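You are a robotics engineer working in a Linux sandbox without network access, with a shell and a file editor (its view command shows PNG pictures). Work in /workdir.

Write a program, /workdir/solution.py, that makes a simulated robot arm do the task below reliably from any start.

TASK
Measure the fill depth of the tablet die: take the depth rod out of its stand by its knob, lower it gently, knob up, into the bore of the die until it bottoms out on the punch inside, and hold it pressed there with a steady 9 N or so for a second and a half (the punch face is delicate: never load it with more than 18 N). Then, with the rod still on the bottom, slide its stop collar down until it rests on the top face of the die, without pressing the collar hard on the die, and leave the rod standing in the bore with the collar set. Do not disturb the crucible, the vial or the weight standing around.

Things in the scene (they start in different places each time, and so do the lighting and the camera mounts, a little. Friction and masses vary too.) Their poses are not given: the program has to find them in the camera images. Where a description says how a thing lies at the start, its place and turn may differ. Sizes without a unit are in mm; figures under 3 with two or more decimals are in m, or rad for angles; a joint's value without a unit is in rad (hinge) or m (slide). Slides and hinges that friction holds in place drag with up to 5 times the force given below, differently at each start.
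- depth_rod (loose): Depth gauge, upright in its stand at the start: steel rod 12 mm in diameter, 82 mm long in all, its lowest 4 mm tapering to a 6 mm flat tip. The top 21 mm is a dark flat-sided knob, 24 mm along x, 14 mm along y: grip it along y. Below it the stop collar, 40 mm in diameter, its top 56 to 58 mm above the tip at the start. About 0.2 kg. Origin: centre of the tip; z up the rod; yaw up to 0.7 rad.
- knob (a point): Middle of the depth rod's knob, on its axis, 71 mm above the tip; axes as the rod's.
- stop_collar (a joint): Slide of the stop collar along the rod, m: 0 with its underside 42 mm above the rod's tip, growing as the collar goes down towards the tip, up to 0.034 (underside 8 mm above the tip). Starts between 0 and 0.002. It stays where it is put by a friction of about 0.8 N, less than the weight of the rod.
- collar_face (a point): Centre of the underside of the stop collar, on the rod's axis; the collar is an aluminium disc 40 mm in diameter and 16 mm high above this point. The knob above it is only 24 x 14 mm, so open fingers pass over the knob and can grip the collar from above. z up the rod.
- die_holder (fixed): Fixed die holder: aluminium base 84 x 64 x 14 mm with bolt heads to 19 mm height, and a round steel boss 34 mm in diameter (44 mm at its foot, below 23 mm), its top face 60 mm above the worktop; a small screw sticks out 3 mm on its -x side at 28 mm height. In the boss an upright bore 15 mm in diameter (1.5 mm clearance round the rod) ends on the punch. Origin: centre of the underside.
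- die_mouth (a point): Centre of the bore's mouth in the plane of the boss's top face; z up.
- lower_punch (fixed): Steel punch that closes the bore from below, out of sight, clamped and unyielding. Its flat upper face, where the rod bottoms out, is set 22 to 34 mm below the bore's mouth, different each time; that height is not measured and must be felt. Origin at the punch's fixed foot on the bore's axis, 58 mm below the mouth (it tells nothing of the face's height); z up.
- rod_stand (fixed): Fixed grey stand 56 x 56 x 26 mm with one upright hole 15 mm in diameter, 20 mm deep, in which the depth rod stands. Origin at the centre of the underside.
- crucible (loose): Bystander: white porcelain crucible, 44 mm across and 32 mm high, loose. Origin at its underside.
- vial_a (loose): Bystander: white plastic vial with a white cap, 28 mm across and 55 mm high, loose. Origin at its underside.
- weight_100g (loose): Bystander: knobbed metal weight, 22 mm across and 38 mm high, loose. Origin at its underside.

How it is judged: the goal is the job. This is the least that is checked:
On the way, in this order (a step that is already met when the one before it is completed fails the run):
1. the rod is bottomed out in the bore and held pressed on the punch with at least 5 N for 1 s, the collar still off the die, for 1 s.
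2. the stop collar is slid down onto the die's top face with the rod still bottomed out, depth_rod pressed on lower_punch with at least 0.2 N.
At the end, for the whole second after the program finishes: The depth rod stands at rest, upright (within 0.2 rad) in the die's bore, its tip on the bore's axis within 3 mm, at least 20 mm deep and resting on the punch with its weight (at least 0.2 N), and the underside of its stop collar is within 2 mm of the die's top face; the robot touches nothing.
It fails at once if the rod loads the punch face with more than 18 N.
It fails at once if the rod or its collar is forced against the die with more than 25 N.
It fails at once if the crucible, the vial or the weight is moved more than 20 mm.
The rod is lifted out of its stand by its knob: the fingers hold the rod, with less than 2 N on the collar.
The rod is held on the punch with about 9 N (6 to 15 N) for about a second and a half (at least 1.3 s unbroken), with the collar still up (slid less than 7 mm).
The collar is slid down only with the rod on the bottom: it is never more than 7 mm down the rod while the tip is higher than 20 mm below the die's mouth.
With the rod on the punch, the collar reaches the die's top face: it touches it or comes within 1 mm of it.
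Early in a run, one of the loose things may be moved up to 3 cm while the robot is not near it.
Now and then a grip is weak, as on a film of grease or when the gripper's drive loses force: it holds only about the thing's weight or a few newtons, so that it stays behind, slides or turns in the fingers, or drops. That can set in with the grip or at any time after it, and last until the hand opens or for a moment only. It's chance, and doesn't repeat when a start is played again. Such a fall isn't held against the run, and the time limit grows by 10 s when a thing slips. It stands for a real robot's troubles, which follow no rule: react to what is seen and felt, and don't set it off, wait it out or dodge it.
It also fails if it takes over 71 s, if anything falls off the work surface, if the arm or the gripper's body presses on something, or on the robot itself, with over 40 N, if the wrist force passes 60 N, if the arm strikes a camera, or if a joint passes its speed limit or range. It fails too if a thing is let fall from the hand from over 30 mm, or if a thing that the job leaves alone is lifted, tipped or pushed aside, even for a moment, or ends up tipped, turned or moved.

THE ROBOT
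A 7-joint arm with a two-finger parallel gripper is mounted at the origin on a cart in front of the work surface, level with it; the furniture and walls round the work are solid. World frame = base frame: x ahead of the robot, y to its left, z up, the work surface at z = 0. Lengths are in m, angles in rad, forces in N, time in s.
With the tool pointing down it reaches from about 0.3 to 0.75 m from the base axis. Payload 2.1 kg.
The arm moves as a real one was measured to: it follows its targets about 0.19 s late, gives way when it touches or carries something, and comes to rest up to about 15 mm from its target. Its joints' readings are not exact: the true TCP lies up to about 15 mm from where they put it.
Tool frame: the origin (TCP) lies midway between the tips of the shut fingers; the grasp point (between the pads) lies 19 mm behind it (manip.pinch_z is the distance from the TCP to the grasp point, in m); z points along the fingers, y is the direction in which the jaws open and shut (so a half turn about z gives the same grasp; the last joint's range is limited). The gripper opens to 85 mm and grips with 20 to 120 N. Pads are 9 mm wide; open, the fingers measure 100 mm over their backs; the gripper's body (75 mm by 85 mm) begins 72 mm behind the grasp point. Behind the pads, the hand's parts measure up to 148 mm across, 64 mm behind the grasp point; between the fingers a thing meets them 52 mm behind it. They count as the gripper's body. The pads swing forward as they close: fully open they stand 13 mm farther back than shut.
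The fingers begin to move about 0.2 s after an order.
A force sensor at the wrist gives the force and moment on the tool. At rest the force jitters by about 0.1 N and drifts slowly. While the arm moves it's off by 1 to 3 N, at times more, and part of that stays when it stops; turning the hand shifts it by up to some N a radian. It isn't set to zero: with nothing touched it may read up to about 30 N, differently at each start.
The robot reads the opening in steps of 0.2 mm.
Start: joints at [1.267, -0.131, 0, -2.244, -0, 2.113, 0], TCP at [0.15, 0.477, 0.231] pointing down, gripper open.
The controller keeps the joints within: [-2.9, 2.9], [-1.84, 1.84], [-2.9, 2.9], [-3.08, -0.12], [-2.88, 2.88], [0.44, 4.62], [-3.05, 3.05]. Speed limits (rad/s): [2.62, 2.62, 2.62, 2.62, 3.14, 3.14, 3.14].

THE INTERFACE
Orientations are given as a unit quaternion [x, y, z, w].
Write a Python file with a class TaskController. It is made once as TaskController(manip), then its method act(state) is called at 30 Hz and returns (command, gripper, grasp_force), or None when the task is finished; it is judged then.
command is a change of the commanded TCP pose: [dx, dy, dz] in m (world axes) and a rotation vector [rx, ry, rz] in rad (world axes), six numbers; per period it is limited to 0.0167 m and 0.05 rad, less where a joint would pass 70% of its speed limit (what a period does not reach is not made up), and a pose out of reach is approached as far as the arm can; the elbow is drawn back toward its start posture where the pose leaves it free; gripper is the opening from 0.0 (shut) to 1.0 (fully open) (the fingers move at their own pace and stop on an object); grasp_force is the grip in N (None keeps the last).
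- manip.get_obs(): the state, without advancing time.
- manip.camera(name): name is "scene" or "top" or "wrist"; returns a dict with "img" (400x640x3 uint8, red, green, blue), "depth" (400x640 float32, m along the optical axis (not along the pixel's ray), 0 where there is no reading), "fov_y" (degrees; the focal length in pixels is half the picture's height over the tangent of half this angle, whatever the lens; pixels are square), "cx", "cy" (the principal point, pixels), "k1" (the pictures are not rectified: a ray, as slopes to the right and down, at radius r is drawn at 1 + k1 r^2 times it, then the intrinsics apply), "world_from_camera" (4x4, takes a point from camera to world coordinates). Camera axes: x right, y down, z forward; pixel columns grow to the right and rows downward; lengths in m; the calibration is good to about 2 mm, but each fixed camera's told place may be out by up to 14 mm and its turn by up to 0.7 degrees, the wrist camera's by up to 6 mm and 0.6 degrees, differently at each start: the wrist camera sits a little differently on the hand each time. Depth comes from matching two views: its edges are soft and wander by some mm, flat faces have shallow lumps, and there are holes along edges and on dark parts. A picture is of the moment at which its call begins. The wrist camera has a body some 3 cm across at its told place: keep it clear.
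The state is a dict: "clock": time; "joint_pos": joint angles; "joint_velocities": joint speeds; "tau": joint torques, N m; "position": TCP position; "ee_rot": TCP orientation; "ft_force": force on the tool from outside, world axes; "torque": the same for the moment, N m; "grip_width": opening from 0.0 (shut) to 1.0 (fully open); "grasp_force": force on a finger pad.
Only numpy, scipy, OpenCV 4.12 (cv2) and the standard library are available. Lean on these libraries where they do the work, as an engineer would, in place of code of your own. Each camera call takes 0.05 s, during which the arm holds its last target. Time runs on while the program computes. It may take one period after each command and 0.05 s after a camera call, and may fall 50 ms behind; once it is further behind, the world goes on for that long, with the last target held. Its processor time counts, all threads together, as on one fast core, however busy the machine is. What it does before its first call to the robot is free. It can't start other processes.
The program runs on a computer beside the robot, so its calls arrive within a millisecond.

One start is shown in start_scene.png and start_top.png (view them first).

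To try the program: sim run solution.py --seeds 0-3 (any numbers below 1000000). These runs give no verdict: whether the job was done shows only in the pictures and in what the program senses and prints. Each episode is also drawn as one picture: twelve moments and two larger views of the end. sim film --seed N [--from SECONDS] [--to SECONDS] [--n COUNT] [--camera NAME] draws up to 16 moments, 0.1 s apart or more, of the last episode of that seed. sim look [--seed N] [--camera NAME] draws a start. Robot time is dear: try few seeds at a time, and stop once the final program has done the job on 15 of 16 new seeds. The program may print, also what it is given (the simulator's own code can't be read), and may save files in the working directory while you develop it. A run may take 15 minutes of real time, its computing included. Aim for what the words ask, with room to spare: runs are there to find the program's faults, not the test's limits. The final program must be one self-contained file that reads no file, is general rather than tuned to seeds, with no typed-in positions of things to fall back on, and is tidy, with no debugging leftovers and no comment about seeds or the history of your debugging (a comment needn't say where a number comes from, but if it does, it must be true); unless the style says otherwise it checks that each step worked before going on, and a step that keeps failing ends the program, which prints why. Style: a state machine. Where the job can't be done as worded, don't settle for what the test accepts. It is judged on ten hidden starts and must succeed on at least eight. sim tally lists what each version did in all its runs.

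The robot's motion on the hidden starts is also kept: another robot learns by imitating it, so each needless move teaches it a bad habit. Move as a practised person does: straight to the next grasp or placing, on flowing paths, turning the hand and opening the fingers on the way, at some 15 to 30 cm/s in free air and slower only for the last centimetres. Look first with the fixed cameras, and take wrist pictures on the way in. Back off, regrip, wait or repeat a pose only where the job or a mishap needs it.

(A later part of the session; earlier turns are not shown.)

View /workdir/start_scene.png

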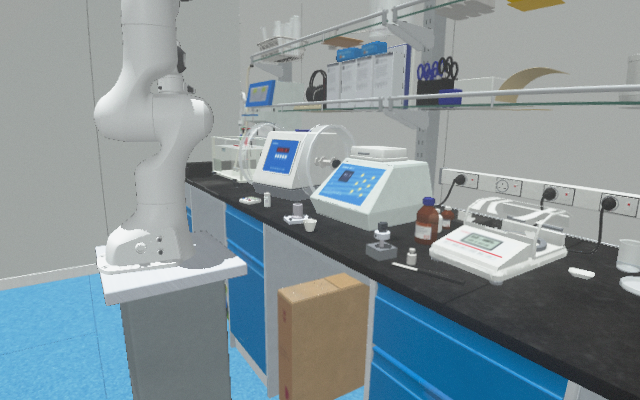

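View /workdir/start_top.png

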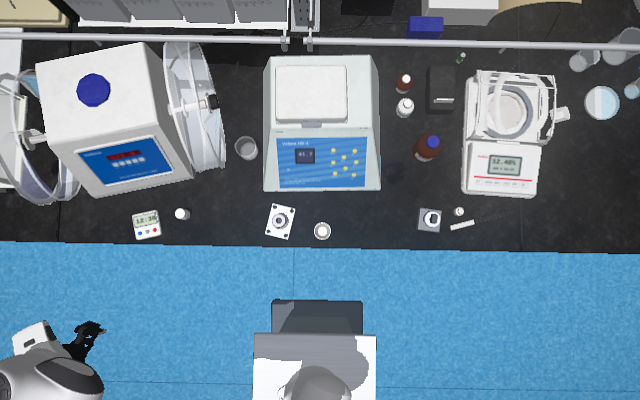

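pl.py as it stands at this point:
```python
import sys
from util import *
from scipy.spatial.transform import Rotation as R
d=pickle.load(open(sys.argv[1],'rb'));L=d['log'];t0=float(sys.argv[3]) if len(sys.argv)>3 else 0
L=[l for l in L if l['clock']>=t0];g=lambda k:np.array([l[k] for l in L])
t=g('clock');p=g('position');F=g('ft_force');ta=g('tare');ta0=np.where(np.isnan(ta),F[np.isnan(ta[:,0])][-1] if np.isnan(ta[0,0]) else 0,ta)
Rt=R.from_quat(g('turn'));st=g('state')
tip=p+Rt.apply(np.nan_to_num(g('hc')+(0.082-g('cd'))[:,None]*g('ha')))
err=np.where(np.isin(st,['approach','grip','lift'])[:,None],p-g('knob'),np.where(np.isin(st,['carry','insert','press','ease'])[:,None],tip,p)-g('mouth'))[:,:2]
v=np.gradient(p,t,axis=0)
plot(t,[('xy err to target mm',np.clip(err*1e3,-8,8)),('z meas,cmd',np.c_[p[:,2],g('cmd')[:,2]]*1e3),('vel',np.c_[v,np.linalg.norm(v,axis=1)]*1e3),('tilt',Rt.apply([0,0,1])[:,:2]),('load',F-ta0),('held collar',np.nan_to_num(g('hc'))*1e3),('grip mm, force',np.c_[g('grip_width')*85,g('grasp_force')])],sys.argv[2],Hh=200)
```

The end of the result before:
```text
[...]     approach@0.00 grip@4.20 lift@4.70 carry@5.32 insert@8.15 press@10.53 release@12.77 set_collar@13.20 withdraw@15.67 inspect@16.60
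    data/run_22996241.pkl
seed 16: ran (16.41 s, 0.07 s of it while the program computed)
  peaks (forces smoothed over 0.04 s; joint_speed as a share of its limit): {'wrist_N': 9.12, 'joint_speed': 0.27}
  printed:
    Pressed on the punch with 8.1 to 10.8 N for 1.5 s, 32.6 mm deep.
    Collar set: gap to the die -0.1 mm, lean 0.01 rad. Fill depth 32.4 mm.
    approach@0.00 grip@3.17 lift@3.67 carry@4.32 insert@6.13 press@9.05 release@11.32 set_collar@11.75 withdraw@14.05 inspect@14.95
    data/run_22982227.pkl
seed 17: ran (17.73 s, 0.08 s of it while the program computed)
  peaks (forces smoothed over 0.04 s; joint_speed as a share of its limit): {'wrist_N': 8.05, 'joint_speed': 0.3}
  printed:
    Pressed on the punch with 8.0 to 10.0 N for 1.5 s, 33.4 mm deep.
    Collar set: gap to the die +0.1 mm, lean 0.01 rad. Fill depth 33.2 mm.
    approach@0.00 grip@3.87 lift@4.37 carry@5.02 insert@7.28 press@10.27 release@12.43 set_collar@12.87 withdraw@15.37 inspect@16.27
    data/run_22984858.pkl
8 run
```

```bash
cd /workdir; python3 pl.py data/run_22910276.pkl a0.png
cat > fault.py <<'E'

Base2=TaskController
FAULT=__FAULT__
class TaskController(Base2):
    armed=True;weak=None
    def act(s,st):
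        r=Base2.act(s,st)
        if r is None: return r
        name,delay,w,dur=FAULT
        if s.armed and s.state.__name__==name and s.elapsed>=delay: s.armed=False;s.weak=st['clock'];print('FAULT at %.2f'%st['clock'])
        if s.weak is not None:
            if r[1]>0 or st['clock']-s.weak>dur: s.weak=None
            else: r=(r[0],w/85,r[2])
        return r
E
cat > gof.sh <<'E'
(cat solution.py wrap.py; sed "s/__FAULT__/$2/" fault.py) > devf.py; sim run devf.py --seeds $1 | grep -v "^1 run"
E
sh gof.sh 11 "('grip',0,14.6,99)"; sh gof.sh 12 "('press',0.9,13.95,99)";  sh gof.sh 13 "('insert',0.9,15,99)"
```

View /workdir/a0.png

```text
seed 11: ran (24.11 s, 0.09 s of it while the program computed)
  peaks (forces smoothed over 0.04 s; joint_speed as a share of its limit): {'wrist_N': 22.75, 'joint_speed': 0.29}
  printed:
    FAULT at 3.50
    The rod slipped in the fingers at the stand.
    Pressed on the punch with 8.0 to 10.5 N for 1.5 s, 26.3 mm deep.
    Collar set: gap to the die -0.1 mm, lean 0.00 rad. Fill depth 26.3 mm.
    approach@0.00 grip@3.50 lift@4.00 put_back@4.52 let_go@6.55 approach@6.95 grip@10.02 straighten@10.52 lift@11.35 carry@11.93 insert@14.25 press@16.67 release@18.83 set_collar@19.27 withdraw@21.70 inspect@22.63
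    data/run_23134524.pkl
seed 11 drawn, picture: /workdir/pics/film_22_11.png
seed 12: ran (25.14 s, 0.23 s of it while the program computed)
  peaks (forces smoothed over 0.04 s; joint_speed as a share of its limit): {'wrist_N': 7.73, 'joint_speed': 0.18}
  printed:
    FAULT at 10.36
    The rod slipped in the fingers while pressing.
    The rod slipped in the fingers while pressing.
    Pressed on the punch with 8.0 to 8.9 N for 1.5 s, 32.7 mm deep.
    Collar set: gap to the die +0.2 mm, lean 0.00 rad. Fill depth 32.9 mm.
    approach@0.00 grip@3.19 lift@3.69 carry@4.34 insert@6.51 press@9.46 check_grip@10.76 let_go@10.84 approach@11.24 grip@12.14 straighten@12.64 press@13.14 check_grip@15.07 let_go@15.16 approach@15.59 grip@17.18 straighten@17.68 press@18.18 release@20.34 set_collar@20.77 withdraw@22.76 inspect@23.66
    data/run_23241513.pkl
seed 12 drawn, picture: /workdir/pics/film_23_12.png
seed 13: ran (17.05 s)
  peaks (forces smoothed over 0.04 s; joint_speed as a share of its limit): {'wrist_N': 7.8, 'joint_speed': 0.17}
  printed:
    FAULT at 6.95
    The rod slipped in the fingers over the die.
    Pressed on the punch with 8.2 to 9.5 N for 1.5 s, 33.0 mm deep.
    Collar set: gap to the die +0.1 mm, lean 0.00 rad. Fill depth 33.1 mm.
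    approach@0.00 grip@3.08 lift@3.58 carry@4.23 insert@6.02 let_go@7.93 approach@8.33 grip@9.05 straighten@9.55 insert@10.08 press@10.30 release@12.53 set_collar@12.97 withdraw@14.77 inspect@15.67
    data/run_23311729.pkl
seed 13 drawn, picture: /workdir/pics/film_24_13.png
```

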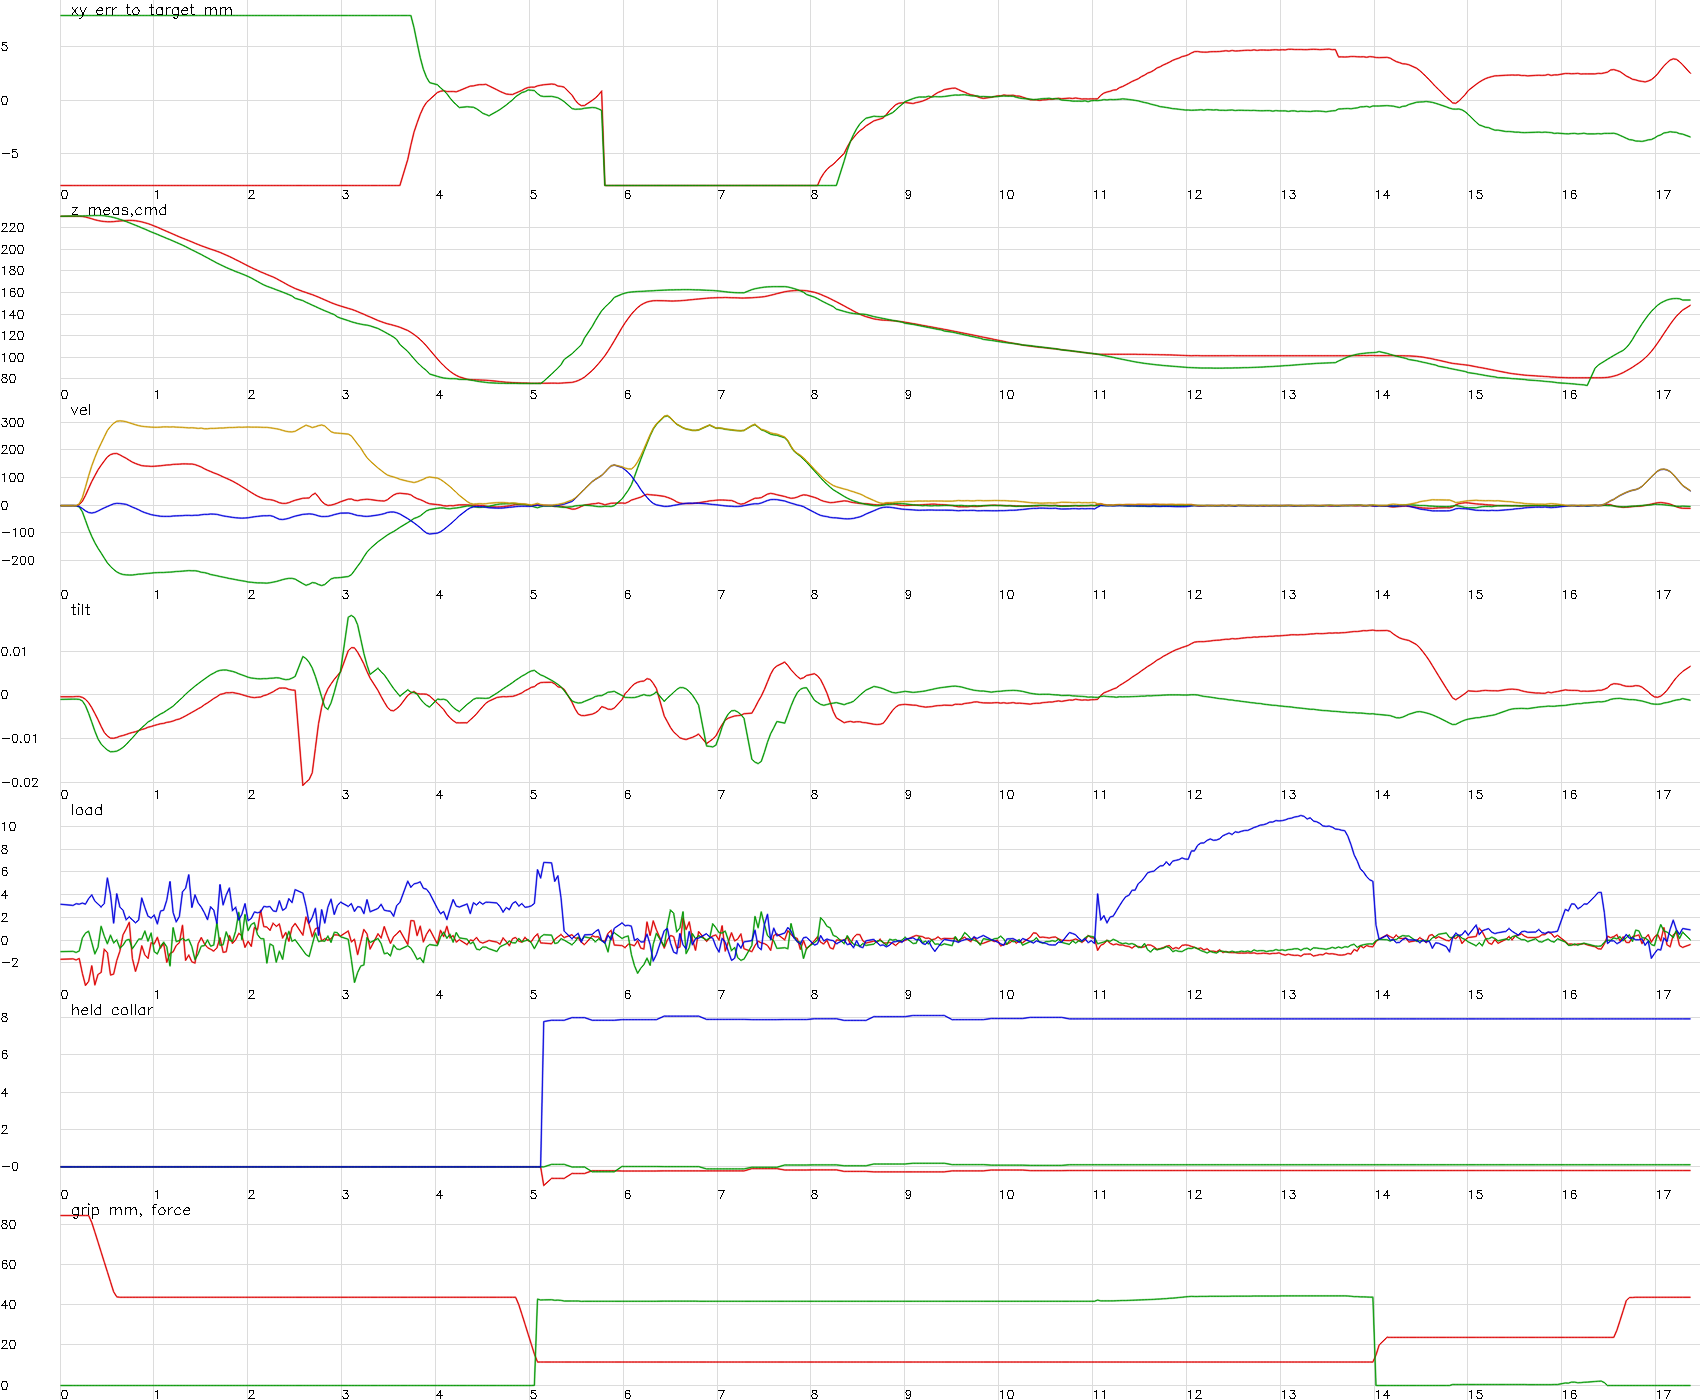

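```bash
cd /workdir; python3 pl.py data/run_23134524.pkl a0.png 3; python3 pl.py data/run_23241513.pkl a1.png 8; python3 an.py data/run_23134524.pkl data/run_23241513.pkl | grep -v carry
```

View /workdir/a0.png

View /workdir/a1.png

```text
approach 1.70 [357.3 153.2 178.2] 4.1  C [434.7 -71.3  67.3] n[-17.5  26.9] s0.46
approach 2.15 [396.3  34.4 157.3] 4.0  C [434.3 -73.9  67.1] n[-7.  17.6] s0.46
approach 2.47 [417.7 -32.8 142.6] 4.2  C [435.1 -75.4  67. ] n[4.5 2.4] s0.48
approach 2.78 [429.8 -63.8 121.5] 4.2  C [435.2 -77.2  67.2] n[-2.2  0. ] s0.48
approach 3.10 [434.3 -75.2  92.9] 4.4  C [435.4 -77.8  67.3] n[ 0.6 -0.4] s0.50
approach 3.42 [435.4 -77.6  77.3] 4.5  C [435.3 -78.1  67.4] n[ 1.7 -4.2] s0.50
lift 4.03 [434.9 -78.6  75.2] 4.5  held [ 1.1 -0.6  7.8] n[-6.5  3.5] s0.33 ha2
lift 4.25 [435.2 -78.3  75.5] 4.6  held [ 0.7 -0.2  7.9] n[ 2.  -0.3] s0.34 ha2
lift 4.47 [435.1 -77.   85.9] 4.6  held [ 0.2  0.6 18.3] n[ 0.4 23.4] s0.38 ha2
approach 6.98 [430.7 -77.3  87. ] 4.6  C [434.7 -88.   66.3] n[ -11.3 -224.5] s0.45
approach 7.30 [432.7 -80.7  86.7] 4.4  C [436.1 -90.4  65.5] n[  24.  -262.9] s0.47
approach 7.62 [436.  -85.7  87.1] 4.0  C [437.7 -94.1  64.6] n[  61.4 -294.7] s0.46
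approach 7.93 [437.  -88.   88.3] 3.3  C [437.7 -95.8  63.6] n[  73.6 -315.9] s0.46
approach 8.25 [437.5 -89.4  88.9] 2.9  C [437.8 -97.   62.9] n[  83.6 -330.7] s0.45
approach 8.57 [436.6 -90.4  88.9] 2.8  C [437.9 -97.6  62.7] n[  81.3 -336.2] s0.45
approach 8.88 [ 433.1 -103.1   66.9] 2.9  C [436.1 -91.3  64.9] n[  65.5 -219.5] s0.44
approach 9.20 [ 434.7 -103.1   56.8] 2.9  C [439.  -90.8  62.9] n[ 119.4 -212.2] s0.40
approach 9.52 [438.5 -95.   60.8] 3.4  C [441.3 -87.   63.7] n[ 169.2 -144.3] s0.48
approach 9.83 [438.4 -93.9  66.5] 3.4  C [441.6 -86.3  63.7] n[ 173.9 -140.4] s0.50
lift 11.38 [434.8 -80.7  72.9] 4.6  held [ 1.  -0.3  6.9] n[13.6  3.1] s0.35 ha-6
lift 11.60 [433.5 -80.1  73.6] 4.8  held [ 1.  -0.6  7.1] n[ 6.5 -5.5] s0.35 ha-6
lift 11.82 [433.5 -80.   83.4] 4.8  held [ 1.1 -0.4  7.1] n[ 7.2 -0.3] s0.35 ha-6
insert 14.62 [490.8 200.5 128.7] 5.5  held [ 0.8 -0.4  7.2] n[-9.7  2.8] s0.35 ha-6 | die [492.4 200.9  65.4] s0.29
insert 15.03 [492.2 201.3 121.5] 5.5  held [ 1.  -0.   7.3] n[-8.7  4.5] s0.35 ha-6 | die [492.6 200.8  65.3] s0.23
insert 15.45 [491.9 201.  114.9] 5.5  held [ 0.9 -0.2  7.2] n[-3.3  3.2] s0.35 ha-6 | die [492.3 200.6  65.3] s0.16
insert 15.87 [491.5 201.  108. ] 5.5  held [ 0.9 -0.1  7.1] n[1.4 0.2] s0.35 ha-6 -
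insert 16.28 [491.2 200.7 103.7] 5.5  held [ 0.9 -0.   7.2] n[-6.  7.] s0.35 ha-6 -
set_collar 19.30 [493.2 201.1 101.4] 5.6  held [0.1 0.6 6.8] n[ -2.  -14.9] s0.37 ha-6
set_collar 19.62 [493.  199.7  99.9] 5.5  held [-3.6  2.3  5.5] n[ 68.2 -89.5] s0.41 ha-6
set_collar 19.93 [491.1 200.3  95.7] 5.4  held [-4.   0.7  1.9] n[131.3 -68. ] s0.36 ha-6
set_collar 20.25 [493.6 201.4  94. ] 5.4  held [-4.6  0.7  1. ] n[104.9  -1.3] s0.37 ha-6
set_collar 20.57 [498.3 200.3  88.1] 5.4  held [-5.1  0.5  0.3] n[16.7 -8.9] s0.44 ha-6
set_collar 20.88 [498.4 200.3  83.5] 5.4  held [-5.2  0.4  0.2] n[24.6 -0.5] s0.46 ha-6
set_collar 21.20 [498.7 200.3  81.9] 5.4  held [-5.1  0.7  0.3] n[10.5 -2.5] s0.47 ha-6
set_collar 21.52 [499.1 200.2  81.6] 5.3  held [-5.1  0.7  0.1] n[3.4 0. ] s0.48 ha-6
inspect 22.67 [498.2 200.8 148.8] 5.7  C-mouth [ 1.4  0.2 16.2] n[-1.1 -3.3] s0.49
approach 1.11 [306.6 354.1 204.6] 4.6  C [499.4 205.1  66.8] n[-22.5  -0.4] s0.37
approach 1.56 [403.3 274.5 173.3] 5.1  C [500.2 203.5  67.2] n[1.6 3.2] s0.19
approach 1.88 [459.2 228.  153.5] 5.4  C [501.9 201.8  67.4] n[-5.4  8.2] s0.51
approach 2.19 [489.7 207.8 126.5] 5.5  C [502.7 200.7  67.8] n[-14.4  -2.9] s0.49
approach 2.51 [499.9 200.7  95.8] 5.6  C [503.1 200.3  67.8] n[0.  1.2] s0.50
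approach 2.83 [501.7 200.8  79.7] 5.7  C [503.  200.1  67.8] n[ 2.8 -1.3] s0.50
approach 3.14 [502.6 200.6  78.4] 5.6  C [503.3 200.   67.8] n[-2.9  0.8] s0.50
lift 3.73 [502.5 201.5  75.8] 5.6  held [1.4 0.2 8.1] n[11.1 16.4] s0.34 ha3
lift 3.94 [502.8 201.2  76.1] 5.7  held [1.5 0.5 8.2] n[-3.2 15.7] s0.33 ha3
lift 4.16 [502.9 200.3  83. ] 5.7  held [1.4 0.4 8.1] n[5.1 7.9] s0.33 ha3
insert 6.74 [ 440.4 -161.8  133.8] 4.9  held [1.4 0.1 8.1] n[18.6 16.2] s0.33 ha3 | die [ 441.4 -164.8   64.8] s0.27
insert 7.16 [ 440.  -163.3  128.5] 4.9  held [1.4 0.2 8.1] n[10.9  7.7] s0.33 ha3 | die [ 441.4 -164.9   64.9] s0.21
insert 7.58 [ 440.3 -162.7  120.6] 5.0  held [1.2 0.2 8.1] n[12.1 15.7] s0.34 ha3 | die [ 441.5 -164.8   64.9] s0.15
insert 7.99 [ 440.3 -163.1  113.3] 5.0  held [1.4 0.2 8.1] n[13.   9.1] s0.34 ha3 | die [ 441.4 -164.4   64.6] s0.10
insert 8.41 [ 439.9 -163.   107.8] 5.0  held [1.2 0.4 8. ] n[21.1 20.4] s0.33 ha3 -
insert 8.82 [ 440.  -162.9  103.5] 5.0  held [1.2 0.3 8.2] n[ 7.8 11.5] s0.34 ha3 -
insert 9.24 [ 440.1 -163.    98.9] 5.0  held [1.3 0.5 8.1] n[7.8 9.3] s0.34 ha3 -
check_grip 10.79 [ 442.4 -164.2   94.1] 5.0  held [0.9 0.2 5.5] n[-7.2  4.7] s0.32 ha3
approach 11.28 [ 441.2 -162.8   94. ] 5.0  C [ 441.4 -167.2   88.4] n[-21.1 -50.8] s0.50
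approach 11.61 [ 441.7 -162.8   95. ] 5.0  C [ 437.9 -166.6   88.3] n[-89.5 -29.8] s0.48
approach 11.93 [ 441.5 -170.7   97.5] 5.1  C [ 437.5 -166.4   88.5] n[-91.1 -15.3] s0.50
check_grip 15.11 [ 443.1 -164.8   94.7] 4.9  held [-0.1 -0.2  6.2] n[-3.5 -2.5] s0.35 ha1
approach 15.62 [ 441.2 -167.    94.1] 5.0  C [ 440.3 -166.6   88.5] n[-29.1  -4.4] s0.51
approach 15.94 [ 441.8 -166.5   95.5] 5.1  C [ 438.6 -164.    88.5] n[-72.8  45.1] s0.50
approach 16.26 [ 441.1 -166.5   95.4] 5.2  C [ 439.7 -161.6   88.5] n[-47.3  84.1] s0.51
approach 16.57 [ 435.2 -161.    96.2] 5.4  C [ 439.1 -161.6   88.7] n[-53.1  84.2] s0.52
approach 16.89 [ 436.4 -159.4   96.8] 5.4  C [ 439.5 -161.    88.7] n[-51.1  82.6] s0.51
set_collar 20.81 [ 441.5 -165.7   96.5] 5.0  held [1.  0.1 7.9] n[7.6 4. ] s0.35 ha-4
set_collar 21.12 [ 441.3 -165.7   95.7] 5.0  held [0.7 0.1 7.3] n[ 8.3 -8.2] s0.35 ha-4
set_collar 21.44 [ 440.9 -165.5   90.5] 5.0  held [1.5 0.4 2.1] n[2.3 6.2] s0.33 ha-4
set_collar 21.76 [ 441.8 -165.7   86.7] 5.0  held [1.3 0.1 0.2] n[-6.9  3.6] s0.33 ha-4
set_collar 22.07 [ 441.6 -165.5   84.1] 5.0  held [1.1 0.3 0. ] n[0.3 1.2] s0.35 ha-4
set_collar 22.39 [ 441.6 -165.5   81.3] 5.0  held [ 1.3 -0.  -0. ] n[5.3 3.8] s0.36 ha-4
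set_collar 22.71 [ 441.5 -165.5   81.2] 4.9  held [ 1.4 -0.  -0. ] n[10.   8.2] s0.36 ha-4
inspect 23.69 [ 441.1 -165.7  140.7] 5.2  C-mouth [ 0.7 -2.4 16.6] n[-6.4  4.1] s0.51
```

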